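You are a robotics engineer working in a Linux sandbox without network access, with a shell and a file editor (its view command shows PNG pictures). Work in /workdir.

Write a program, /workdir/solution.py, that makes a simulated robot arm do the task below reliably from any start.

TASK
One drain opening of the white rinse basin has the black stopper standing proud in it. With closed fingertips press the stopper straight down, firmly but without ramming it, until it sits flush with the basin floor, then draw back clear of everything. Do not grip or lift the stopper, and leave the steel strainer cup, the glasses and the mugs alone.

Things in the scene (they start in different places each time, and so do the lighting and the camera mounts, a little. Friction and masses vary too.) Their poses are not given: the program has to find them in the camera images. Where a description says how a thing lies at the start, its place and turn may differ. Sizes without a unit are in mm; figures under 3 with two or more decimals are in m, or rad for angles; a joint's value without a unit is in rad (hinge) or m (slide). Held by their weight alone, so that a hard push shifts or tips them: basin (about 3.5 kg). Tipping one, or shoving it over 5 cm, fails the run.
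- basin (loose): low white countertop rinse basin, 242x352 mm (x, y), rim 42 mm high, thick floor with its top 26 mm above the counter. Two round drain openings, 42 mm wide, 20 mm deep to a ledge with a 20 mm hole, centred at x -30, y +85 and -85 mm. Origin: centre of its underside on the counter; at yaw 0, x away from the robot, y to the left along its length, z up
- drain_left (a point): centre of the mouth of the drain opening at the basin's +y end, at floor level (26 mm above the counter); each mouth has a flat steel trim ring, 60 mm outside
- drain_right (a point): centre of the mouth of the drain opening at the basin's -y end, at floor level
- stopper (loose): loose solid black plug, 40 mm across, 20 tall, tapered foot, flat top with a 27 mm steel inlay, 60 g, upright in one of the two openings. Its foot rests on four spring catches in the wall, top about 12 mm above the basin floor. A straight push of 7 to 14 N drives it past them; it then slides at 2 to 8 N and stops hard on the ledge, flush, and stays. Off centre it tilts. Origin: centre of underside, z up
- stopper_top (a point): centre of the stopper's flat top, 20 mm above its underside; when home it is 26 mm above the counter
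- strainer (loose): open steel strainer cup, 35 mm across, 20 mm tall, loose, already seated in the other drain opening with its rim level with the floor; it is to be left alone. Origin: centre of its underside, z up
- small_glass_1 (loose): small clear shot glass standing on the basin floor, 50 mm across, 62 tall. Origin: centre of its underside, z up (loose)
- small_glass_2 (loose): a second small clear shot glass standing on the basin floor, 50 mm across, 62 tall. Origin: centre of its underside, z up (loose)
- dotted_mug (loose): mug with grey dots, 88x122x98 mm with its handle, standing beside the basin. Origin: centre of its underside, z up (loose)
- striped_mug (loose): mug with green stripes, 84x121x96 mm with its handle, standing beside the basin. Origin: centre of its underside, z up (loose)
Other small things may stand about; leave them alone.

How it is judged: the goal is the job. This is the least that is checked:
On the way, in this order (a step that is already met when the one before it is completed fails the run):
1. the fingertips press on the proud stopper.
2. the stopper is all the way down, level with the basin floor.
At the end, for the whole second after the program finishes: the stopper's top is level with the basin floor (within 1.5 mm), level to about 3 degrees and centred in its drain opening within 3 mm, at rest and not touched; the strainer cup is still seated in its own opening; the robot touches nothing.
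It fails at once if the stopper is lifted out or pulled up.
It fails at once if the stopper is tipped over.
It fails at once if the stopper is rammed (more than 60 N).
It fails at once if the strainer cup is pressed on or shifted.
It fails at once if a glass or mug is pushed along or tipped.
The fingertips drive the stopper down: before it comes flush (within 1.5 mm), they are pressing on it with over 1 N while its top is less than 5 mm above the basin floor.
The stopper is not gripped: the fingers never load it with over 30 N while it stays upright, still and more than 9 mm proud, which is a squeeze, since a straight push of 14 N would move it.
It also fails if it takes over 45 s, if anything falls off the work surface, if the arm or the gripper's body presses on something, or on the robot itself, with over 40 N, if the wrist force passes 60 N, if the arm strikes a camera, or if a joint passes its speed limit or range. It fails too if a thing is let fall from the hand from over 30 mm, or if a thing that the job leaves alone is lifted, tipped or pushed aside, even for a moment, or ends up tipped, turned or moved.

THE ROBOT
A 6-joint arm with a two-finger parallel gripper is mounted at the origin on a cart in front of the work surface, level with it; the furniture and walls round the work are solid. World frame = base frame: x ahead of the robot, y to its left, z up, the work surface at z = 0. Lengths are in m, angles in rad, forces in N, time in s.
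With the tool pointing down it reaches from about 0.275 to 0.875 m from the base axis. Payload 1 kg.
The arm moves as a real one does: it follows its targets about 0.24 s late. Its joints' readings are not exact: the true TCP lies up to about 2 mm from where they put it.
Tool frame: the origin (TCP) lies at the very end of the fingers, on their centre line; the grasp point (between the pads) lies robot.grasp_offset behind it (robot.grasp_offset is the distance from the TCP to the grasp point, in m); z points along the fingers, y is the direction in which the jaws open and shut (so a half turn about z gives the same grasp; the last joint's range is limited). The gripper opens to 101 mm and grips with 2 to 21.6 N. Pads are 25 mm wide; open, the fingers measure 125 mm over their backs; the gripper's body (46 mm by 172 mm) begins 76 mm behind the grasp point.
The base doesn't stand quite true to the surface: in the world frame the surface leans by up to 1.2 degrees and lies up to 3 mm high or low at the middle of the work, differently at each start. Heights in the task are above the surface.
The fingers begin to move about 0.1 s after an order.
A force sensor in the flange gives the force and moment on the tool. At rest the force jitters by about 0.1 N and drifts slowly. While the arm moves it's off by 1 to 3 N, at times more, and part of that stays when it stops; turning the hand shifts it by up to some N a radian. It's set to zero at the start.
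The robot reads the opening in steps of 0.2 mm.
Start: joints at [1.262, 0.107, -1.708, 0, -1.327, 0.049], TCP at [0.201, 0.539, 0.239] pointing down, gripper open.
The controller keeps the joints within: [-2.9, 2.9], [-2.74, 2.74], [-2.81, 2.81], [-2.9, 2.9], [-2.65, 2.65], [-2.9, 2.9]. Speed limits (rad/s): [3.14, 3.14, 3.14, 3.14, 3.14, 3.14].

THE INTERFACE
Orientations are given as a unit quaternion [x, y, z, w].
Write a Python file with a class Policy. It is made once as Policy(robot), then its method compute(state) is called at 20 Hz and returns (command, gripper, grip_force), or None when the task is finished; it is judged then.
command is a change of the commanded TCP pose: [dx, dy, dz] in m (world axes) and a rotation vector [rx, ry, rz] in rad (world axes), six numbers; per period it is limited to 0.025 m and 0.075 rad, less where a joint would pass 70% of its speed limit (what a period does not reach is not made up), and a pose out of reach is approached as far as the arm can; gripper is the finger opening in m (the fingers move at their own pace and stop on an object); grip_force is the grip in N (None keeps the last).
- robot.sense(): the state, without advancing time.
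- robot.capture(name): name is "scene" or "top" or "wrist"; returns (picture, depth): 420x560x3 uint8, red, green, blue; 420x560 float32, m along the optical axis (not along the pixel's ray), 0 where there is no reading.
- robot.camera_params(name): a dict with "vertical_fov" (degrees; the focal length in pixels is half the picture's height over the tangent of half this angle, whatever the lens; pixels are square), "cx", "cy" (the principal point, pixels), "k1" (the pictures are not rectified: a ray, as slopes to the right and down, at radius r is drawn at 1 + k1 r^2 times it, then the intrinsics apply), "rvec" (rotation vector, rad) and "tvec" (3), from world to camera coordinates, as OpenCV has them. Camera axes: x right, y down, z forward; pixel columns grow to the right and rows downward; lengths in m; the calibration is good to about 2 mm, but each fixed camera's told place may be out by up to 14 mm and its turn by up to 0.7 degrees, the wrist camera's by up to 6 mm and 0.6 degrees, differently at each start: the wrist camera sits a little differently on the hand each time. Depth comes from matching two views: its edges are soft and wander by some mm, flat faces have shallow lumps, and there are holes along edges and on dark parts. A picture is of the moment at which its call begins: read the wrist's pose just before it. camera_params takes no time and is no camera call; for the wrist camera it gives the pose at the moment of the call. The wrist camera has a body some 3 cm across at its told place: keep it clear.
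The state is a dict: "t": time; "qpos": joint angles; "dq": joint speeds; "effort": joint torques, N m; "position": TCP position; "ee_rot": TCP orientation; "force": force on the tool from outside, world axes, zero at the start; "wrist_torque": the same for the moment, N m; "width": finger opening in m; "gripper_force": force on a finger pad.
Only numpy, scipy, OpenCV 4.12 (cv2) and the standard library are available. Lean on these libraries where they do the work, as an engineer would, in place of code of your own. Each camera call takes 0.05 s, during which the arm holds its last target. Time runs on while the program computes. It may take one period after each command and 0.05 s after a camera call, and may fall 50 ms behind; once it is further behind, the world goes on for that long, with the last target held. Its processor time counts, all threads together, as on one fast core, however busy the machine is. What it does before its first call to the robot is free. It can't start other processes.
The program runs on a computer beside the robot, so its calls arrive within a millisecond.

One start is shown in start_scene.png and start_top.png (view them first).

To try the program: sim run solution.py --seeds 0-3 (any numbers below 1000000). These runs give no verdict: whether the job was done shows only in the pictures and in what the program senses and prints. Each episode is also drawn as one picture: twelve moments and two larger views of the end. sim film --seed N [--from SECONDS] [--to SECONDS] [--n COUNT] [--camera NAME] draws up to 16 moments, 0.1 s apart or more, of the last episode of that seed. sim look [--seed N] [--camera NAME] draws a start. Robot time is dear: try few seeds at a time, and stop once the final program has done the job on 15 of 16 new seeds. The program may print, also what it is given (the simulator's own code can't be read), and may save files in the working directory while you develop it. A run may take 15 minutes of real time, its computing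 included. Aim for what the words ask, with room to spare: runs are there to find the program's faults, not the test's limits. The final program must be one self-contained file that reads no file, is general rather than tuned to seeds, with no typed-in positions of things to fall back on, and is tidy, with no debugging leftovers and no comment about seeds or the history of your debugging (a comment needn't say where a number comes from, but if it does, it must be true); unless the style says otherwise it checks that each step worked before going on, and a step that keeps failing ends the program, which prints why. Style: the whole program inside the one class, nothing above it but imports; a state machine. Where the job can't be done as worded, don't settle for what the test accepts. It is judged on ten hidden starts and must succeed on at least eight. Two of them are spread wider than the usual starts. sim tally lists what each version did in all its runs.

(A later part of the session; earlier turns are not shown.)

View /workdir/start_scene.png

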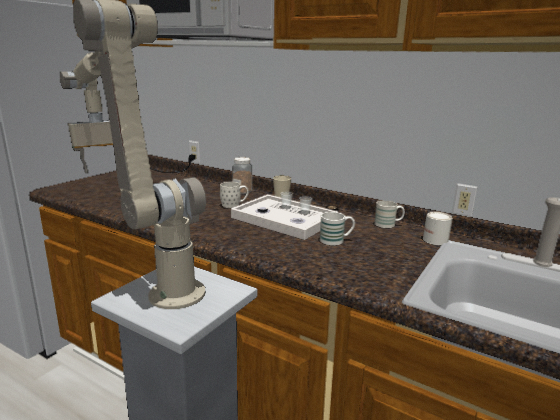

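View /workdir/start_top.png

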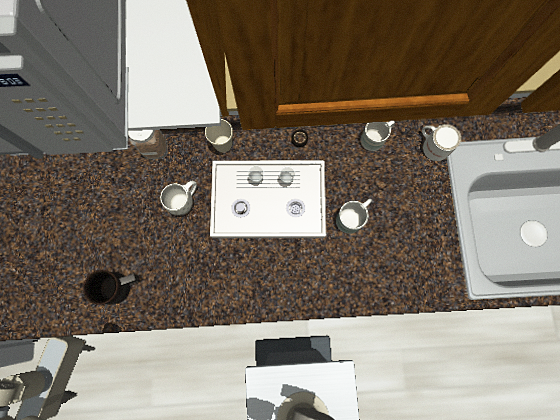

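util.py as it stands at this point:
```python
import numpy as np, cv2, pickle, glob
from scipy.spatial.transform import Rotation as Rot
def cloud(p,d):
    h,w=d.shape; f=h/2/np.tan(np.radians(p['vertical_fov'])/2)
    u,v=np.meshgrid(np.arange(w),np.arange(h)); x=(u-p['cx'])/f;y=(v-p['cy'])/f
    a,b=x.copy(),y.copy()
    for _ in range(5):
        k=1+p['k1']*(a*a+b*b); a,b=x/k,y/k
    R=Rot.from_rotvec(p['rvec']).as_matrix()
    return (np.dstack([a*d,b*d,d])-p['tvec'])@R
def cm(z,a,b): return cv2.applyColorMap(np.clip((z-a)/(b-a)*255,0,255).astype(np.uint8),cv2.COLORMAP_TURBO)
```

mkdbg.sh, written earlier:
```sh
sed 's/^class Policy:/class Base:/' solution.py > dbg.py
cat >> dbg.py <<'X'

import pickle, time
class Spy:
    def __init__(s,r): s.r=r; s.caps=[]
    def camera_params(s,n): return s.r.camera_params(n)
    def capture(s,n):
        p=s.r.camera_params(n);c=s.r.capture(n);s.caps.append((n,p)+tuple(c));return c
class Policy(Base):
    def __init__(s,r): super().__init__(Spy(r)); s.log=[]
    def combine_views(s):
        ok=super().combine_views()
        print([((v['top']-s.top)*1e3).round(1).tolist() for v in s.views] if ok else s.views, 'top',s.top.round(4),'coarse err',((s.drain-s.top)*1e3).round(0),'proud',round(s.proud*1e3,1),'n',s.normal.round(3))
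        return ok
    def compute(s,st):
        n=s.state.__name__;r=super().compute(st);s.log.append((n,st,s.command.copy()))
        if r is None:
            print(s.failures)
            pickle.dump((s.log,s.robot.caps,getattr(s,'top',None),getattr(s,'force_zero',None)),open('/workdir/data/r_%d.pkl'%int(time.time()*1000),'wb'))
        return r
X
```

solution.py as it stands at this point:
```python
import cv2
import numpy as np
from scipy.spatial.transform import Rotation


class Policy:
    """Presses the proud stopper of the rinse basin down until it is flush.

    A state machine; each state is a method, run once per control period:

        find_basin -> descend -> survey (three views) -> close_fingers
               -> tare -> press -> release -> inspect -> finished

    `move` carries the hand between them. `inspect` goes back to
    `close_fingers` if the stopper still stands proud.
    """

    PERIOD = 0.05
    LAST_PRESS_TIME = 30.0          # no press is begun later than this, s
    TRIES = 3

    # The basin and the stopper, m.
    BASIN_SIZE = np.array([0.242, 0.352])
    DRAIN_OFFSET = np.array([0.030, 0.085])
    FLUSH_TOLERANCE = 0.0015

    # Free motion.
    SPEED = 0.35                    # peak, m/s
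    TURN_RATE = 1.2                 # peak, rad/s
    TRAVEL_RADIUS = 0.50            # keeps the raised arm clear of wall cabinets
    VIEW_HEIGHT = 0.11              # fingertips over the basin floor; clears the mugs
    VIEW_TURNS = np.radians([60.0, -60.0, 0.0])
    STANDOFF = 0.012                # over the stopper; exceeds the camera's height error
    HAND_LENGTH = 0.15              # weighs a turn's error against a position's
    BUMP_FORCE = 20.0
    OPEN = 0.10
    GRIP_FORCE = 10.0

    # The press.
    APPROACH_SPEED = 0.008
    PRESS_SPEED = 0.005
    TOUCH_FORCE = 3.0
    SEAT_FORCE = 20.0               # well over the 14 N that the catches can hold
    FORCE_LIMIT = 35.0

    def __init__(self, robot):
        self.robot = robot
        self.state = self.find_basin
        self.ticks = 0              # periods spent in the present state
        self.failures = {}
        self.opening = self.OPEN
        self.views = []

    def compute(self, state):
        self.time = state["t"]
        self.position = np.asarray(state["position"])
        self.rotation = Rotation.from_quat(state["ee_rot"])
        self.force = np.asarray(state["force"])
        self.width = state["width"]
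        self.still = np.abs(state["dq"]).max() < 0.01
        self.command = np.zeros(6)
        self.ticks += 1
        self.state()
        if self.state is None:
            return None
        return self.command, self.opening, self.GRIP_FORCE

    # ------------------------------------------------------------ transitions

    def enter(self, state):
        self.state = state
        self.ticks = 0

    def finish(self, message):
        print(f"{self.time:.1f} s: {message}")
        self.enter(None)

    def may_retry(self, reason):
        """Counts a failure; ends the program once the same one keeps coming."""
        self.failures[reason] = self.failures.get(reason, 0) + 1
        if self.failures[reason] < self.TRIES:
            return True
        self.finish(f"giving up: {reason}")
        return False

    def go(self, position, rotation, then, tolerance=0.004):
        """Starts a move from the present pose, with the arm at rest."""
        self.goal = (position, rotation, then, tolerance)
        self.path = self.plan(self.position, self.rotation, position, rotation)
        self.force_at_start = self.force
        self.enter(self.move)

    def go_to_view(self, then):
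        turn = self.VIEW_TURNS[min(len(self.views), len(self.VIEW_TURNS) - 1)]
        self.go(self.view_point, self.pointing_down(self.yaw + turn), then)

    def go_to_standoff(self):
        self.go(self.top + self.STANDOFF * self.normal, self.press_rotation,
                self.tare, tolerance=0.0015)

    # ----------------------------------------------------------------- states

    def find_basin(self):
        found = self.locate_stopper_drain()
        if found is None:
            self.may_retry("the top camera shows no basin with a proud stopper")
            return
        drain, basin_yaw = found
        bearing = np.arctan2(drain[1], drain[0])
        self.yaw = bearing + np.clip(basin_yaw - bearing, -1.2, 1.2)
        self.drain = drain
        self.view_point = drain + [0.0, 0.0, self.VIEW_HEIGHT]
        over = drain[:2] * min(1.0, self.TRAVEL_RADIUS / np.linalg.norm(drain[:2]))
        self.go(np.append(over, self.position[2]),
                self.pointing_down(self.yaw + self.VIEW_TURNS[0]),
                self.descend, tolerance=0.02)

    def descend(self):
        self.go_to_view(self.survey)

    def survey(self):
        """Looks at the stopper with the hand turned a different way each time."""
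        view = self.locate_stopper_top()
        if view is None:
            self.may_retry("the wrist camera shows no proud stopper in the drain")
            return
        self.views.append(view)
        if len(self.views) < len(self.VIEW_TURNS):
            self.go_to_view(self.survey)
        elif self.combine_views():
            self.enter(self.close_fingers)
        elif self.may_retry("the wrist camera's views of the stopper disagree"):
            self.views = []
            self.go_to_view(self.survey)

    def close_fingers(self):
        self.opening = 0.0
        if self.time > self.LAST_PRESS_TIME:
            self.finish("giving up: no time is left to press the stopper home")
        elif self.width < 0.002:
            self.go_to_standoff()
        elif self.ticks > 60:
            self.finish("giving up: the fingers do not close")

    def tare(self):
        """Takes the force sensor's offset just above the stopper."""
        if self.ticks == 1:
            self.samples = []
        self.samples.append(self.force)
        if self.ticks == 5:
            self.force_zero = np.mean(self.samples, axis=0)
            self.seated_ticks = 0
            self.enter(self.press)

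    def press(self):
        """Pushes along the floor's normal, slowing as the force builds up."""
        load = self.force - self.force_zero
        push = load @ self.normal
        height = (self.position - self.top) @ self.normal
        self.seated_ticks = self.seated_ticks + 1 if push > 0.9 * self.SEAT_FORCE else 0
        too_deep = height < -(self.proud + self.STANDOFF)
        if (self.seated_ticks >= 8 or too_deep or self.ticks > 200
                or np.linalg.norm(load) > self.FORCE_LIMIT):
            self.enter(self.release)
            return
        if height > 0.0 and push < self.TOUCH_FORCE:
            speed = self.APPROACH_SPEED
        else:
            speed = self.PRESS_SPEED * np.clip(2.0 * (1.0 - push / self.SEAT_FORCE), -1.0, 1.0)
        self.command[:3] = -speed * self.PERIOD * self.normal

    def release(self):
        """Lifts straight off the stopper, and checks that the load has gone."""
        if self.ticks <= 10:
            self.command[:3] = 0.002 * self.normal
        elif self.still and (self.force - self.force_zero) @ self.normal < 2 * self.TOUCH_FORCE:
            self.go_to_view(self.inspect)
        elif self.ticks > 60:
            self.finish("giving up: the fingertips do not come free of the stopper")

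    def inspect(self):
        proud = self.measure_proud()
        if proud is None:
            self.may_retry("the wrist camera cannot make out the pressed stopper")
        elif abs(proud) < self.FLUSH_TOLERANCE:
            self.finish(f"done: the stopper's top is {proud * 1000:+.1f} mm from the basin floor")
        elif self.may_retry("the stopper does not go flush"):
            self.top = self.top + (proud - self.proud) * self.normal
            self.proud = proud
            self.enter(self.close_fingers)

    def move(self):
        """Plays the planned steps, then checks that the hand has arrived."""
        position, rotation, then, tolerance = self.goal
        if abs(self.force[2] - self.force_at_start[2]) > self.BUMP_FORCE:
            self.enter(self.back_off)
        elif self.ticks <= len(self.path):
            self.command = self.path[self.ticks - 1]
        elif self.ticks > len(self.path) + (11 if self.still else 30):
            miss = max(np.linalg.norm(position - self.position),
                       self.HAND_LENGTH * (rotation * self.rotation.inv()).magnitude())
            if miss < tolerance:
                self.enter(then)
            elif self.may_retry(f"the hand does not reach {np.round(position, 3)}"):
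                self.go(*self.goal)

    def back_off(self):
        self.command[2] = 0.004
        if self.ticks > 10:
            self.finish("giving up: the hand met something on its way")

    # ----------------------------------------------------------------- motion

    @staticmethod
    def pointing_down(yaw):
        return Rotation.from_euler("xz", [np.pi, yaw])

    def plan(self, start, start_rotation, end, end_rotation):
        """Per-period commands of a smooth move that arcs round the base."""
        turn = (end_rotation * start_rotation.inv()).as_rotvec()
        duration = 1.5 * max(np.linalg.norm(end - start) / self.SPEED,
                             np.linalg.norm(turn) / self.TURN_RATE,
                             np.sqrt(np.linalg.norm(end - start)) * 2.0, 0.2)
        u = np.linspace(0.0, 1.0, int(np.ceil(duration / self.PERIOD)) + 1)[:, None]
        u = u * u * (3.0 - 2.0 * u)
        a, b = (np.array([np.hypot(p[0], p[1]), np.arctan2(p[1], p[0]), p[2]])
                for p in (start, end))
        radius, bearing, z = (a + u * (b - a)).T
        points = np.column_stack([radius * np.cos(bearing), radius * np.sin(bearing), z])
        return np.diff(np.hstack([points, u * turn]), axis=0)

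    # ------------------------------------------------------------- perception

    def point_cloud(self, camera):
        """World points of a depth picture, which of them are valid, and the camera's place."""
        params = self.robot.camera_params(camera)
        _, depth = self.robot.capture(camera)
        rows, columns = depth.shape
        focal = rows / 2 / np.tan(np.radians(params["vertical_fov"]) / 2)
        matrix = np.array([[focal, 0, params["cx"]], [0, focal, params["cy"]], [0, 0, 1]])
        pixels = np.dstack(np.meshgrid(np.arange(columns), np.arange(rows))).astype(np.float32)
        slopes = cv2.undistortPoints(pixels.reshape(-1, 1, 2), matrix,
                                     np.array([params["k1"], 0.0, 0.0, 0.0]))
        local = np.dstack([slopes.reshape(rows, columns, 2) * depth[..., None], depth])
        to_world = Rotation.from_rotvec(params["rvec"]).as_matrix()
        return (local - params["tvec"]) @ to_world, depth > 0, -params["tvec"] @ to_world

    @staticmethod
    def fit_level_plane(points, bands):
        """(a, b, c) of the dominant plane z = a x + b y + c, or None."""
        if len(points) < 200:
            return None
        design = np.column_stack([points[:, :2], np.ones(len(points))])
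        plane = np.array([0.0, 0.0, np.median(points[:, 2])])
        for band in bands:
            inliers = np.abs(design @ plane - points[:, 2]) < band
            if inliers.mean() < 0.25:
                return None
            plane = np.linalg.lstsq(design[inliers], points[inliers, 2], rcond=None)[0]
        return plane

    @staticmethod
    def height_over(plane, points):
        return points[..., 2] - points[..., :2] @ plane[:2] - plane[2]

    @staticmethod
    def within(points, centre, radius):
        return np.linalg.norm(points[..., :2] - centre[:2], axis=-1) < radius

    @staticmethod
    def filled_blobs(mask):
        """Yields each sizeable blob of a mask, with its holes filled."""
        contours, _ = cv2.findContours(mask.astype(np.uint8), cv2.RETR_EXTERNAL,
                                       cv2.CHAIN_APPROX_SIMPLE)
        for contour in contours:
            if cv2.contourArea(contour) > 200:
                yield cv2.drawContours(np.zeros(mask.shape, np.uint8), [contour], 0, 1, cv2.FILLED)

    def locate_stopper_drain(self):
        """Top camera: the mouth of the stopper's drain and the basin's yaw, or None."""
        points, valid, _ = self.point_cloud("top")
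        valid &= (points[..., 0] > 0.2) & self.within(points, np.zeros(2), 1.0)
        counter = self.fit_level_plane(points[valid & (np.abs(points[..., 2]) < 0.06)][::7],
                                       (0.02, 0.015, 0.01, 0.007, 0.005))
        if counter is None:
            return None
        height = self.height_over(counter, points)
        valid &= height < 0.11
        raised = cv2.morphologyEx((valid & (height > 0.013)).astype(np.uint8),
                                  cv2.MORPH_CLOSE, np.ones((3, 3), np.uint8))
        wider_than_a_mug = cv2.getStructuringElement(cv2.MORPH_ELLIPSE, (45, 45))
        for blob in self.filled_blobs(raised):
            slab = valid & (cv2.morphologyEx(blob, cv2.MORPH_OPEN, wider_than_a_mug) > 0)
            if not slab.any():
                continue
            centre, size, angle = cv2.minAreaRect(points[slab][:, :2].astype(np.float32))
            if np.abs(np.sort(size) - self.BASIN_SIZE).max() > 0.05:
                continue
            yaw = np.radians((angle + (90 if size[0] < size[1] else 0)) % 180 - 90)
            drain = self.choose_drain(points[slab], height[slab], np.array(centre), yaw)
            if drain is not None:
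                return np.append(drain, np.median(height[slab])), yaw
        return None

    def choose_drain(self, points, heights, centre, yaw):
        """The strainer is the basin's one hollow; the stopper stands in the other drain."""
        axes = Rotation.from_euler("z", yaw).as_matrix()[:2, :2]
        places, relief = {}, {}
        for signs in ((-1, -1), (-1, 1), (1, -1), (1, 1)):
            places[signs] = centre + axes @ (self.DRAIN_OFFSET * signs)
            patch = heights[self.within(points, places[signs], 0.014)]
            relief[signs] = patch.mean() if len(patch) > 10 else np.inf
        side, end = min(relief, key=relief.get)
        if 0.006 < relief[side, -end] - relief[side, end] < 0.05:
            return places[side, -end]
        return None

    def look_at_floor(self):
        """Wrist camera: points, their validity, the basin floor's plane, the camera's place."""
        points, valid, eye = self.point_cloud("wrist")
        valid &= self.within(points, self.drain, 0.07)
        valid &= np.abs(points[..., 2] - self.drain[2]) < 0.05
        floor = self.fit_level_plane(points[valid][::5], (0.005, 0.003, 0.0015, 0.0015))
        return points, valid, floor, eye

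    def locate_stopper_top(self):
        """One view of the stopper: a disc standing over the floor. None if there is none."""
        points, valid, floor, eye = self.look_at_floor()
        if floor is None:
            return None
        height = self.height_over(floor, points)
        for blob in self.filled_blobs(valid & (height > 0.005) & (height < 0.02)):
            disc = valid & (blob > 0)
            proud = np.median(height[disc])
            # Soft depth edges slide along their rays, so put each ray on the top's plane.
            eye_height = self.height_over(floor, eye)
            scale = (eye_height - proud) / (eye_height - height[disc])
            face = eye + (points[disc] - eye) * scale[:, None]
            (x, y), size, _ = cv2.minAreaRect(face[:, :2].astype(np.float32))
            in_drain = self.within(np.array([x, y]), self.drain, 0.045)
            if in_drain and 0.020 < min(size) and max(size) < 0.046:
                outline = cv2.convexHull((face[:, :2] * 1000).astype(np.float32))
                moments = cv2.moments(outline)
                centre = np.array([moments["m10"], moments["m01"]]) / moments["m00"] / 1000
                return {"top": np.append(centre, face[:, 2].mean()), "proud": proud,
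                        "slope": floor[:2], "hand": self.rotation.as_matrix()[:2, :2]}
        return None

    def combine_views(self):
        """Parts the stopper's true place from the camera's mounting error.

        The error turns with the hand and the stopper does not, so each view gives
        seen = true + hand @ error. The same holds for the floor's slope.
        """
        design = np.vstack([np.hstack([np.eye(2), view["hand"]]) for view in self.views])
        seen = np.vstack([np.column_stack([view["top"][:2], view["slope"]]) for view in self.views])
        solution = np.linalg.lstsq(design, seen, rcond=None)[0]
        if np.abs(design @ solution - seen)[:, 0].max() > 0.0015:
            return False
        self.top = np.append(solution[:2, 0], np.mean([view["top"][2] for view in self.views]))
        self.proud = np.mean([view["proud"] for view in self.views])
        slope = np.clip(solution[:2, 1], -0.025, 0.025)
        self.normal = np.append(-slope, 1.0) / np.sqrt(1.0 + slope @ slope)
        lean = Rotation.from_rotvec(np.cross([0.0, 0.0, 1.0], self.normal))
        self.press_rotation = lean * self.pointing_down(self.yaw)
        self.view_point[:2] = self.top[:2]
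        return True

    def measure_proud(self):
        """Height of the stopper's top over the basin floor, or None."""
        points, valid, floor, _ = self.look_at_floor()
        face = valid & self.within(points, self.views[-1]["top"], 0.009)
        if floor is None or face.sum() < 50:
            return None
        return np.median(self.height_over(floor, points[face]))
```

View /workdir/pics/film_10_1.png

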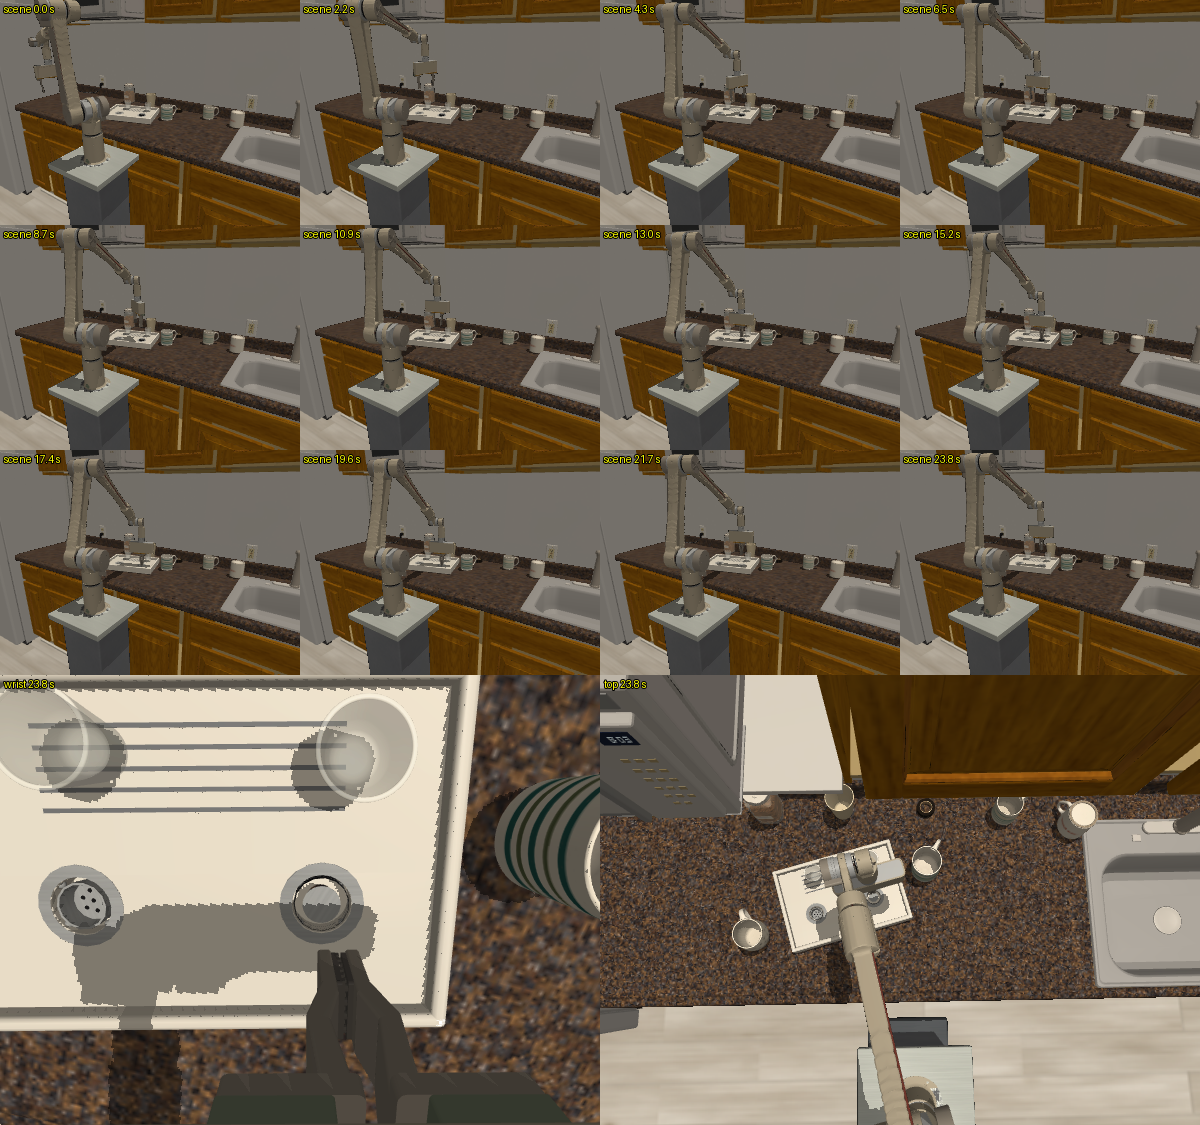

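```bash
cd /workdir; python3 - <<'E'
s=open('solution.py').read()
s=s.replace("""        if self.ticks <= 10:
            self.command[:3] = 0.002 * self.normal
        elif self.still and (self.force - self.force_zero) @ self.normal < 2 * self.TOUCH_FORCE:
""","""        push = (self.force - self.force_zero) @ self.normal
        if self.ticks <= self.LIFT_TICKS:
            self.command[:3] = self.LIFT / self.LIFT_TICKS * self.normal
        elif self.ticks > self.LIFT_TICKS + 8 and self.still and push < 2 * self.TOUCH_FORCE:
""")
s=s.replace("    FORCE_LIMIT = 35.0\n","    FORCE_LIMIT = 35.0\n    LIFT = 0.045                    # includes taking up the arm's give under the load\n    LIFT_TICKS = 18\n")
s=s.replace("FLUSH_TOLERANCE = 0.0015","FLUSH_TOLERANCE = 0.001").replace("LAST_PRESS_TIME = 30.0","LAST_PRESS_TIME = 27.0")
s=s.replace("""        find_basin -> descend -> survey (three views) -> close_fingers
               -> tare""","""        find_basin -> descend -> survey (three views) -> close_fingers
                   -> tare""")
open('solution.py','w').write(s)
E
sh mkdbg.sh; sim run dbg.py --seeds 3-6
cat > sm.py <<'E'
from util import *;import sys
np.set_printoptions(suppress=True)
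for f in sorted(glob.glob('data/r_*'))[-int(sys.argv[1]):]:
    log,caps,top,f0=pickle.load(open(f,'rb'))
    L=[(st['t'],*(st['position']-top)*1e3,*(st['force']-f0)) for n,st,c in log if n=='press'];L=np.array(L)
    c=np.argmax(L[:,6]>1.5);zb=L[:,3].min();mid=(L[:,3]>zb+1.5)&(np.arange(len(L))>=c)
    print(top.round(3),'dur',(L[-1,0]-L[0,0]).round(1),'contact z',L[c,3].round(1),'travel',(L[c,3]-zb).round(1),'catch',L[mid,6].max().round(1),'F in last 5mm',L[mid&(L[:,3]<zb+5),6].round(1),'lat',np.hypot(L[:,1],L[:,2]).max().round(1),'vmax',(-np.diff(L[:,3]).min()*20).round(),
      'free Fz',max(abs(st['force'][2]) for n,st,c in log if n=='move').round(1))
E
python3 sm.py 4
```

```text
seed 3: ran (24.25 s)
  peaks (forces smoothed over 0.04 s; joint_speed as a share of its limit): {'wrist_N': 18.82, 'joint_speed': 0.37}
  printed:
    [[-0.5, -0.1, -0.0], [0.1, 0.5, -0.1], [-0.2, 0.3, 0.1]] top [ 0.5401 -0.0921  0.0369] coarse err [  4.  -7. -10.] proud 12.3 n [-0.021 -0.005  1.   ]
    22.9 s: done: the stopper's top is +0.4 mm from the basin floor
    {}
seed 4: ran (23.35 s)
  peaks (forces smoothed over 0.04 s; joint_speed as a share of its limit): {'wrist_N': 20.89, 'joint_speed': 0.37}
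  printed:
    [[0.0, 0.9, -0.0], [0.7, -0.4, -0.0], [0.7, 0.3, 0.1]] top [0.5787 0.032  0.0371] coarse err [ -7.   7. -10.] proud 12.4 n [0.01  0.005 1.   ]
    22.0 s: done: the stopper's top is +0.1 mm from the basin floor
    {}
seed 5: ran (22.15 s)
  peaks (forces smoothed over 0.04 s; joint_speed as a share of its limit): {'wrist_N': 19.98, 'joint_speed': 0.37}
  printed:
    [[3.4, 2.1, -0.0], [0.1, -4.0, 0.0], [3.7, -1.8, -0.0]] top [0.4423 0.155  0.0366] coarse err [  2.   5. -10.] proud 12.6 n [-0.001 -0.016  1.   ]
    20.8 s: done: the stopper's top is +0.1 mm from the basin floor
    {}
seed 6: ran (23.9 s)
  peaks (forces smoothed over 0.04 s; joint_speed as a share of its limit): {'wrist_N': 19.69, 'joint_speed': 0.37}
  printed:
    [[0.5, -1.4, -0.0], [-1.5, 0.3, -0.0], [-0.9, -1.2, 0.0]] top [0.4877 0.0317 0.0457] coarse err [  1.  -3. -19.] proud 12.1 n [ 0.013 -0.002  1.   ]
    22.6 s: done: the stopper's top is +0.1 mm from the basin floor
    {}
seed 3 drawn, picture: /workdir/pics/film_14_3.png
seed 4 drawn, picture: /workdir/pics/film_14_4.png
seed 5 drawn, picture: /workdir/pics/film_14_5.png
seed 6 drawn, picture: /workdir/pics/film_14_6.png
4 run
[0.442 0.155 0.037] dur 5.2 contact z 2.8 travel 12.3 catch 7.9 F in last 5mm [4.6 4.5 3.8 2.2 3.  2.9 2.6 1.5 1.8] lat 0.9 vmax 14.0 free Fz 3.0
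[0.488 0.032 0.046] dur 6.6 contact z -4.0 travel 12.0 catch 8.4 F in last 5mm [5.9 6.5 7.2 7.3 6.6 6.4 5.7 4.8 2.8] lat 1.4 vmax 21.0 free Fz 2.7
[ 0.54  -0.092  0.037] dur 6.3 contact z -2.4 travel 12.3 catch 7.4 F in last 5mm [4.3 4.2 3.6 3.  4.2 3.1 3.  3.2 2.9 3.2 2.8] lat 1.9 vmax 28.0 free Fz 2.7
[0.579 0.032 0.037] dur 5.8 contact z 4.1 travel 12.2 catch 7.5 F in last 5mm [5.  3.5 3.2 2.9 2.2 2.1] lat 0.8 vmax 13.0 free Fz 3.2
```

```bash
cd /workdir; cp dbg.py retry.py; cat >> retry.py <<'E'
    def press(s):
        if not s.failures and (s.position-s.top)[2]<-.007: print('cut short'); s.enter(s.release)
        else: super().press()
E
sim run retry.py --seeds 2; python3 sm.py 1; sed -n 1,200p solution.py
```

```text
seed 2: ran (30.0 s)
  peaks (forces smoothed over 0.04 s; joint_speed as a share of its limit): {'wrist_N': 19.61, 'joint_speed': 0.37}
  printed:
    [[-2.6, -4.2, -0.0], [-2.2, 4.4, -0.0], [-5.2, 0.3, 0.1]] top [ 0.5686 -0.078   0.0355] coarse err [15.  3. -9.] proud 12.3 n [-0.005 -0.013  1.   ]
    cut short
    28.6 s: done: the stopper's top is +0.1 mm from the basin floor
    {'the stopper does not go flush': 1}
seed 2 drawn, picture: /workdir/pics/film_15_2.png
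1 run
[ 0.569 -0.078  0.025] dur 12.0 contact z 11.1 travel 12.2 catch 7.1 F in last 5mm [5.1 4.8 5.6 0.1 0.6 0.4 0.5 0.9 0.6 0.5 0.6 0.9 1.4] lat 1.9 vmax 36.0 free Fz 2.4
import cv2
import numpy as np
from scipy.spatial.transform import Rotation


class Policy:
    """Presses the proud stopper of the rinse basin down until it is flush.

    A state machine; each state is a method, run once per control period:

        find_basin -> descend -> survey (three views) -> close_fingers
                   -> tare -> press -> release -> inspect -> finished

    `move` carries the hand between them. `inspect` goes back to
    `close_fingers` if the stopper still stands proud.
    """

    PERIOD = 0.05
    LAST_PRESS_TIME = 27.0          # no press is begun later than this, s
    TRIES = 3

    # The basin and the stopper, m.
    BASIN_SIZE = np.array([0.242, 0.352])
    DRAIN_OFFSET = np.array([0.030, 0.085])
    FLUSH_TOLERANCE = 0.001

    # Free motion.
    SPEED = 0.35                    # peak, m/s
    TURN_RATE = 1.2                 # peak, rad/s
    TRAVEL_RADIUS = 0.50            # keeps the raised arm clear of wall cabinets
    VIEW_HEIGHT = 0.11              # fingertips over the basin floor; clears the mugs
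    VIEW_TURNS = np.radians([60.0, -60.0, 0.0])
    STANDOFF = 0.012                # over the stopper; exceeds the camera's height error
    HAND_LENGTH = 0.15              # weighs a turn's error against a position's
    BUMP_FORCE = 20.0
    OPEN = 0.10
    GRIP_FORCE = 10.0

    # The press.
    APPROACH_SPEED = 0.008
    PRESS_SPEED = 0.005
    TOUCH_FORCE = 3.0
    SEAT_FORCE = 20.0               # well over the 14 N that the catches can hold
    FORCE_LIMIT = 35.0
    LIFT = 0.045                    # includes taking up the arm's give under the load
    LIFT_TICKS = 18

    def __init__(self, robot):
        self.robot = robot
        self.state = self.find_basin
        self.ticks = 0              # periods spent in the present state
        self.failures = {}
        self.opening = self.OPEN
        self.views = []

    def compute(self, state):
        self.time = state["t"]
        self.position = np.asarray(state["position"])
        self.rotation = Rotation.from_quat(state["ee_rot"])
        self.force = np.asarray(state["force"])
        self.width = state["width"]
        self.still = np.abs(state["dq"]).max() < 0.01
        self.command = np.zeros(6)
        self.ticks += 1
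        self.state()
        if self.state is None:
            return None
        return self.command, self.opening, self.GRIP_FORCE

    # ------------------------------------------------------------ transitions

    def enter(self, state):
        self.state = state
        self.ticks = 0

    def finish(self, message):
        print(f"{self.time:.1f} s: {message}")
        self.enter(None)

    def may_retry(self, reason):
        """Counts a failure; ends the program once the same one keeps coming."""
        self.failures[reason] = self.failures.get(reason, 0) + 1
        if self.failures[reason] < self.TRIES:
            return True
        self.finish(f"giving up: {reason}")
        return False

    def go(self, position, rotation, then, tolerance=0.004):
        """Starts a move from the present pose, with the arm at rest."""
        self.goal = (position, rotation, then, tolerance)
        self.path = self.plan(self.position, self.rotation, position, rotation)
        self.force_at_start = self.force
        self.enter(self.move)

    def go_to_view(self, then):
        turn = self.VIEW_TURNS[min(len(self.views), len(self.VIEW_TURNS) - 1)]
        self.go(self.view_point, self.pointing_down(self.yaw + turn), then)

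    def go_to_standoff(self):
        self.go(self.top + self.STANDOFF * self.normal, self.press_rotation,
                self.tare, tolerance=0.0015)

    # ----------------------------------------------------------------- states

    def find_basin(self):
        found = self.locate_stopper_drain()
        if found is None:
            self.may_retry("the top camera shows no basin with a proud stopper")
            return
        drain, basin_yaw = found
        bearing = np.arctan2(drain[1], drain[0])
        self.yaw = bearing + np.clip(basin_yaw - bearing, -1.2, 1.2)
        self.drain = drain
        self.view_point = drain + [0.0, 0.0, self.VIEW_HEIGHT]
        over = drain[:2] * min(1.0, self.TRAVEL_RADIUS / np.linalg.norm(drain[:2]))
        self.go(np.append(over, self.position[2]),
                self.pointing_down(self.yaw + self.VIEW_TURNS[0]),
                self.descend, tolerance=0.02)

    def descend(self):
        self.go_to_view(self.survey)

    def survey(self):
        """Looks at the stopper with the hand turned a different way each time."""
        view = self.locate_stopper_top()
        if view is None:
            self.may_retry("the wrist camera shows no proud stopper in the drain")
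            return
        self.views.append(view)
        if len(self.views) < len(self.VIEW_TURNS):
            self.go_to_view(self.survey)
        elif self.combine_views():
            self.enter(self.close_fingers)
        elif self.may_retry("the wrist camera's views of the stopper disagree"):
            self.views = []
            self.go_to_view(self.survey)

    def close_fingers(self):
        self.opening = 0.0
        if self.time > self.LAST_PRESS_TIME:
            self.finish("giving up: no time is left to press the stopper home")
        elif self.width < 0.002:
            self.go_to_standoff()
        elif self.ticks > 60:
            self.finish("giving up: the fingers do not close")

    def tare(self):
        """Takes the force sensor's offset just above the stopper."""
        if self.ticks == 1:
            self.samples = []
        self.samples.append(self.force)
        if self.ticks == 5:
            self.force_zero = np.mean(self.samples, axis=0)
            self.seated_ticks = 0
            self.enter(self.press)

    def press(self):
        """Pushes along the floor's normal, slowing as the force builds up."""
        load = self.force - self.force_zero
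        push = load @ self.normal
        height = (self.position - self.top) @ self.normal
        self.seated_ticks = self.seated_ticks + 1 if push > 0.9 * self.SEAT_FORCE else 0
        too_deep = height < -(self.proud + self.STANDOFF)
        if (self.seated_ticks >= 8 or too_deep or self.ticks > 200
                or np.linalg.norm(load) > self.FORCE_LIMIT):
            self.enter(self.release)
            return
        if height > 0.0 and push < self.TOUCH_FORCE:
            speed = self.APPROACH_SPEED
        else:
            speed = self.PRESS_SPEED * np.clip(2.0 * (1.0 - push / self.SEAT_FORCE), -1.0, 1.0)
        self.command[:3] = -speed * self.PERIOD * self.normal

    def release(self):
        """Lifts straight off the stopper, and checks that the load has gone."""
        push = (self.force - self.force_zero) @ self.normal
        if self.ticks <= self.LIFT_TICKS:
            self.command[:3] = self.LIFT / self.LIFT_TICKS * self.normal
        elif self.ticks > self.LIFT_TICKS + 8 and self.still and push < 2 * self.TOUCH_FORCE:
            self.go_to_view(self.inspect)
        elif self.ticks > 60:
            self.finish("giving up: the fingertips do not come free of the stopper")

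    def inspect(self):
        proud = self.measure_proud()
        if proud is None:
            self.may_retry("the wrist camera cannot make out the pressed stopper")
        elif abs(proud) < self.FLUSH_TOLERANCE:
            self.finish(f"done: the stopper's top is {proud * 1000:+.1f} mm from the basin floor")
        elif self.may_retry("the stopper does not go flush"):
            self.top = self.top + (proud - self.proud) * self.normal
            self.proud = proud
            self.enter(self.close_fingers)

    def move(self):
        """Plays the planned steps, then checks that the hand has arrived."""
        position, rotation, then, tolerance = self.goal
        if abs(self.force[2] - self.force_at_start[2]) > self.BUMP_FORCE:
            self.enter(self.back_off)
        elif self.ticks <= len(self.path):
```

```bash
cd /workdir; sim run solution.py --seeds 100-103; sim run solution.py --seeds 104-107
```

```text
seed 100: ran (23.35 s)
  peaks (forces smoothed over 0.04 s; joint_speed as a share of its limit): {'wrist_N': 19.32, 'joint_speed': 0.37}
  printed:
    22.0 s: done: the stopper's top is +0.1 mm from the basin floor
seed 101: ran (24.41 s, 0.06 s of it while the program computed)
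  peaks (forces smoothed over 0.04 s; joint_speed as a share of its limit): {'wrist_N': 19.77, 'joint_speed': 0.37}
  printed:
    23.1 s: done: the stopper's top is +0.3 mm from the basin floor
seed 102: ran (23.1 s)
  peaks (forces smoothed over 0.04 s; joint_speed as a share of its limit): {'wrist_N': 20.31, 'joint_speed': 0.37}
  printed:
    21.8 s: done: the stopper's top is +0.1 mm from the basin floor
seed 103: ran (23.16 s, 0.06 s of it while the program computed)
  peaks (forces smoothed over 0.04 s; joint_speed as a share of its limit): {'wrist_N': 20.1, 'joint_speed': 0.37}
  printed:
    21.8 s: done: the stopper's top is +0.2 mm from the basin floor
seed 100 drawn, picture: /workdir/pics/film_19_100.png
seed 101 drawn, picture: /workdir/pics/film_19_101.png
seed 102 drawn, picture: /workdir/pics/film_19_102.png
seed 103 drawn, picture: /workdir/pics/film_19_103.png
4 run
seed 104: ran (23.4 s)
  peaks (forces smoothed over 0.04 s; joint_speed as a share of its limit): {'wrist_N': 20.07, 'joint_speed': 0.37}
  printed:
    22.1 s: done: the stopper's top is +0.2 mm from the basin floor
seed 105: ran (24.0 s, 0.05 s of it while the program computed)
  peaks (forces smoothed over 0.04 s; joint_speed as a share of its limit): {'wrist_N': 19.24, 'joint_speed': 0.37}
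  printed:
    22.6 s: done: the stopper's top is +0.0 mm from the basin floor
seed 106: ran (23.35 s)
  peaks (forces smoothed over 0.04 s; joint_speed as a share of its limit): {'wrist_N': 19.53, 'joint_speed': 0.37}
  printed:
    22.0 s: done: the stopper's top is +0.1 mm from the basin floor
seed 107: ran (24.01 s, 0.06 s of it while the program computed)
  peaks (forces smoothed over 0.04 s; joint_speed as a share of its limit): {'wrist_N': 20.42, 'joint_speed': 0.37}
  printed:
    22.7 s: done: the stopper's top is +0.3 mm from the basin floor
seed 104 drawn, picture: /workdir/pics/film_23_104.png
seed 105 drawn, picture: /workdir/pics/film_23_105.png
seed 106 drawn, picture: /workdir/pics/film_23_106.png
seed 107 drawn, picture: /workdir/pics/film_23_107.png
4 run
```

```bash
cd /workdir; sim run solution.py --seeds 108-111; sim run solution.py --seeds 112-115; python3 -c "
import cv2,numpy as np,glob
T=[]
for s in range(100,116):
    im=cv2.imread(glob.glob(f'pics/film_*_{s}.png')[0])[675:]
    t=np.hstack([cv2.resize(im[:,:600],(300,225),interpolation=3),cv2.resize(im[100:325,720:1020],(300,225))]);cv2.putText(t,str(s),(5,220),0,.6,(0,0,255),2);T.append(t)
T+=[T[0]*0]*2
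cv2.imwrite('m.png',np.vstack([np.hstack(T[i:i+3]) for i in range(0,18,3)]))"; sim tally
```

View /workdir/m.png

```text
seed 108: ran (23.05 s)
  peaks (forces smoothed over 0.04 s; joint_speed as a share of its limit): {'wrist_N': 20.07, 'joint_speed': 0.37}
  printed:
    21.7 s: done: the stopper's top is +0.1 mm from the basin floor
seed 109: ran (22.75 s)
  peaks (forces smoothed over 0.04 s; joint_speed as a share of its limit): {'wrist_N': 20.61, 'joint_speed': 0.37}
  printed:
    21.4 s: done: the stopper's top is +0.2 mm from the basin floor
seed 110: ran (23.95 s)
  peaks (forces smoothed over 0.04 s; joint_speed as a share of its limit): {'wrist_N': 20.59, 'joint_speed': 0.37}
  printed:
    22.6 s: done: the stopper's top is +0.1 mm from the basin floor
seed 111: ran (23.2 s, 0.05 s of it while the program computed)
  peaks (forces smoothed over 0.04 s; joint_speed as a share of its limit): {'wrist_N': 20.84, 'joint_speed': 0.37}
  printed:
    21.9 s: done: the stopper's top is +0.1 mm from the basin floor
seed 108 drawn, picture: /workdir/pics/film_27_108.png
seed 109 drawn, picture: /workdir/pics/film_27_109.png
seed 110 drawn, picture: /workdir/pics/film_27_110.png
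seed 111 drawn, picture: /workdir/pics/film_27_111.png
4 run
seed 112: ran (23.15 s, 0.05 s of it while the program computed)
  peaks (forces smoothed over 0.04 s; joint_speed as a share of its limit): {'wrist_N': 19.48, 'joint_speed': 0.37}
  printed:
    21.8 s: done: the stopper's top is +0.0 mm from the basin floor
seed 113: ran (23.36 s, 0.06 s of it while the program computed)
  peaks (forces smoothed over 0.04 s; joint_speed as a share of its limit): {'wrist_N': 20.23, 'joint_speed': 0.37}
  printed:
    22.0 s: done: the stopper's top is +0.1 mm from the basin floor
seed 114: ran (22.3 s)
  peaks (forces smoothed over 0.04 s; joint_speed as a share of its limit): {'wrist_N': 20.18, 'joint_speed': 0.37}
  printed:
    20.9 s: done: the stopper's top is +0.3 mm from the basin floor
seed 115: ran (23.35 s)
  peaks (forces smoothed over 0.04 s; joint_speed as a share of its limit): {'wrist_N': 19.83, 'joint_speed': 0.37}
  printed:
    22.0 s: done: the stopper's top is +0.2 mm from the basin floor
seed 112 drawn, picture: /workdir/pics/film_31_112.png
seed 113 drawn, picture: /workdir/pics/film_31_113.png
seed 114 drawn, picture: /workdir/pics/film_31_114.png
seed 115 drawn, picture: /workdir/pics/film_31_115.png
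4 run
version 1, probe.py: 3 runs, on seeds 0-2; peak wrist force 0 N, highest fall 0 mm, largest shift of a thing to be left alone 0 mm
version 2, probe2.py: 3 runs, on seeds 0-2; peak wrist force 1 N, highest fall 0 mm, largest shift of a thing to be left alone 0 mm
version 3, dbg.py: 2 runs, on seeds 0-1; peak wrist force 1 N, highest fall 0 mm, largest shift of a thing to be left alone 0 mm
version 4, dbg.py: 2 runs, on seeds 0-1; peak wrist force 20 N, highest fall 0 mm, largest shift of a thing to be left alone 0 mm
version 5, dbg.py: 4 runs, on seeds 3-6; peak wrist force 21 N, highest fall 0 mm, largest shift of a thing to be left alone 0 mm
version 6, retry.py: 1 runs, on seeds 2; peak wrist force 20 N, highest fall 0 mm, largest shift of a thing to be left alone 0 mm
version 7, solution.py as it stands: 16 runs, on seeds 100-115; peak wrist force 21 N, highest fall 0 mm, largest shift of a thing to be left alone 0 mm
```

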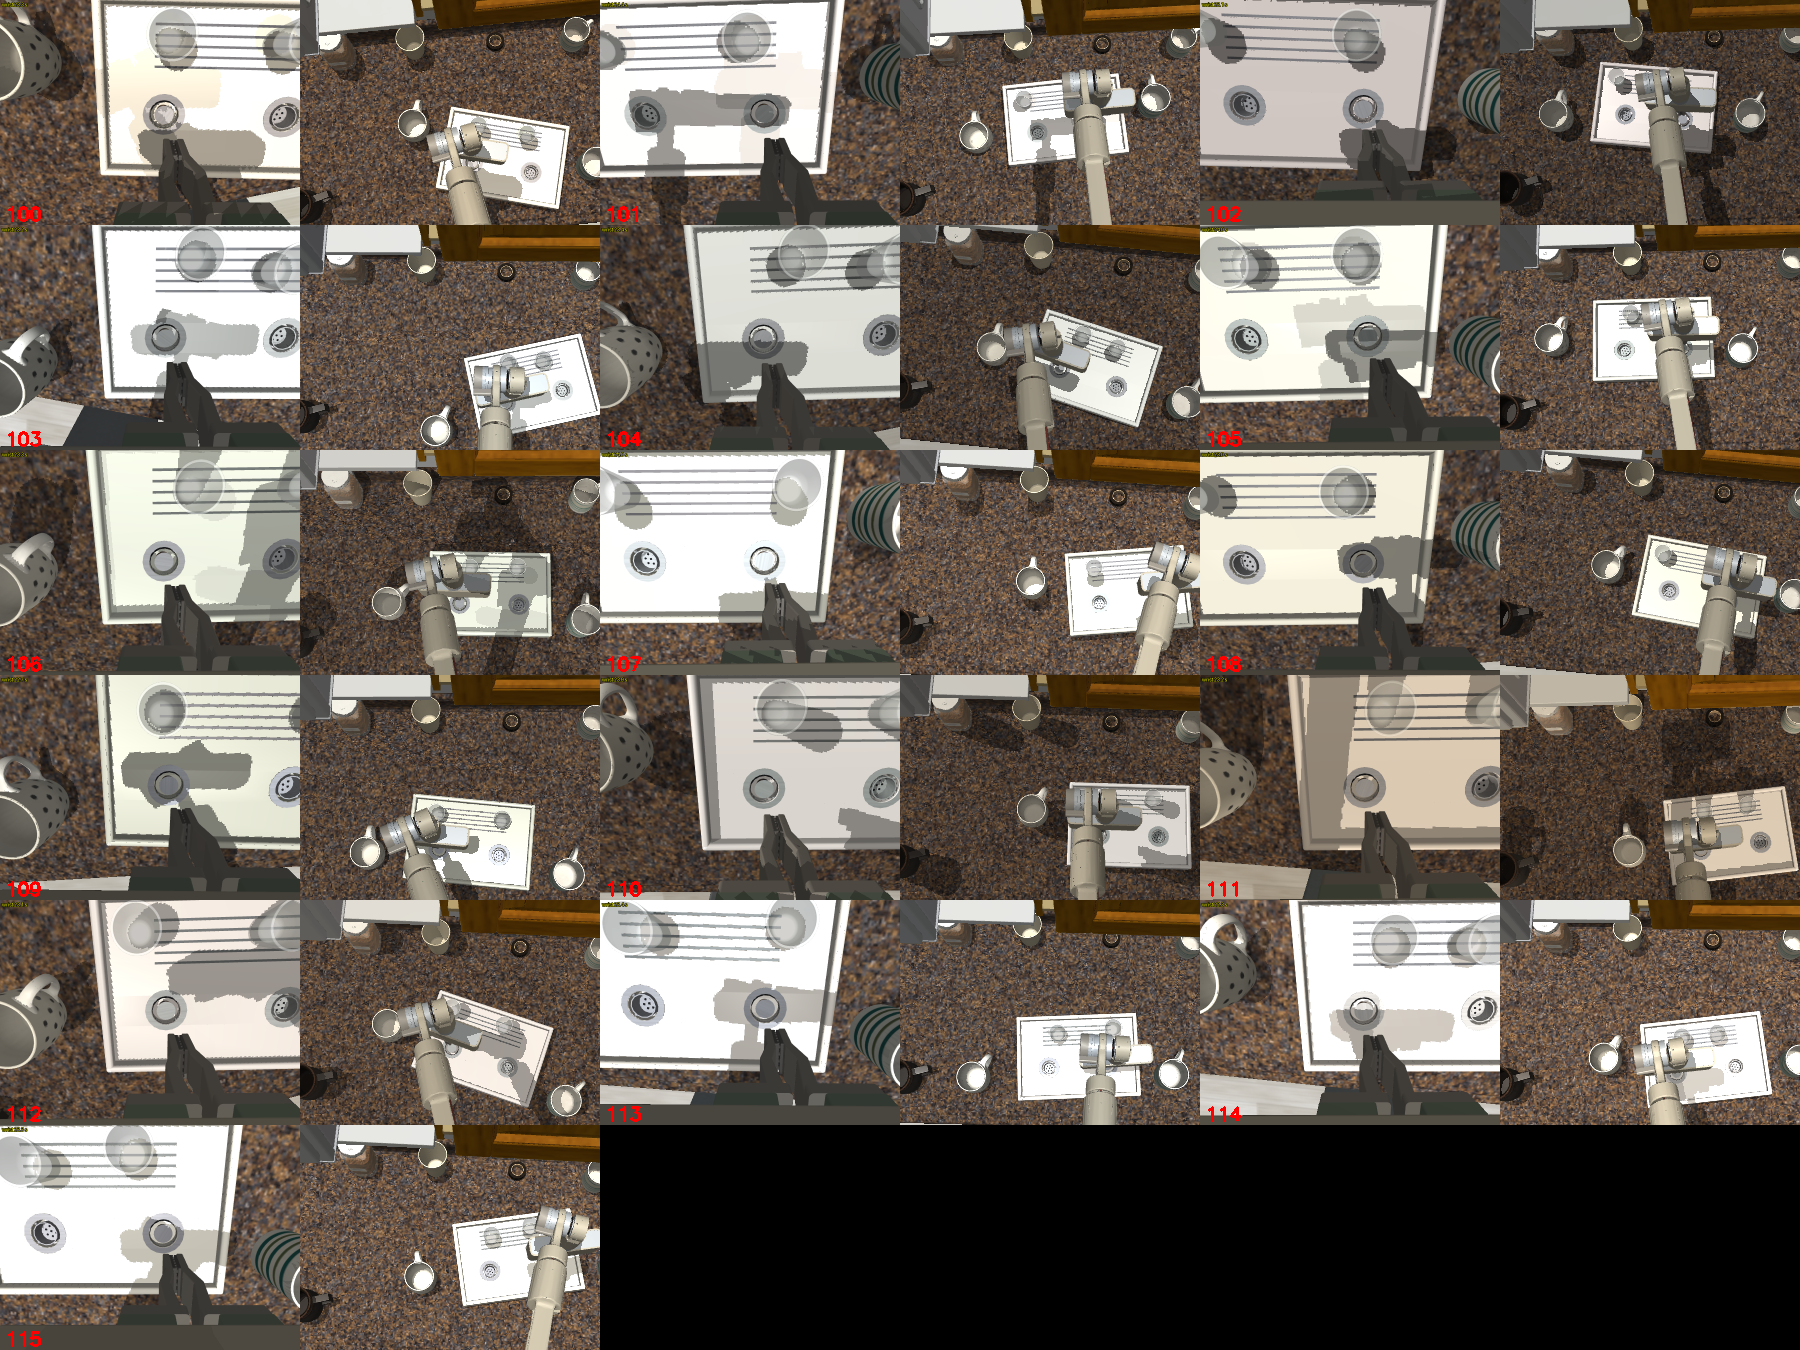

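```bash
cd /workdir; python3 -c "
from util import *
for f in sorted(glob.glob('data/r_*'))[-5:-1]:
    log,caps,top,f0=pickle.load(open(f,'rb'))
    P=np.array([st['position'] for n,st,c in log if n=='release']);d=(P-P[0])*1e3
    print(np.hypot(d[:,0],d[:,1])[d[:,2]<1.5].max().round(1),np.hypot(d[:,0],d[:,1]).max().round(1))
"; rm -rf probe.py probe2.py dbg.py retry.py mkdbg.sh tr.py sm.py util.py m.png m2.png data __pycache__; ls
```

```text
2.4 3.2
6.1 6.6
5.3 5.3
1.0 2.7
pics
solution.py
start_scene.png
start_top.png
```

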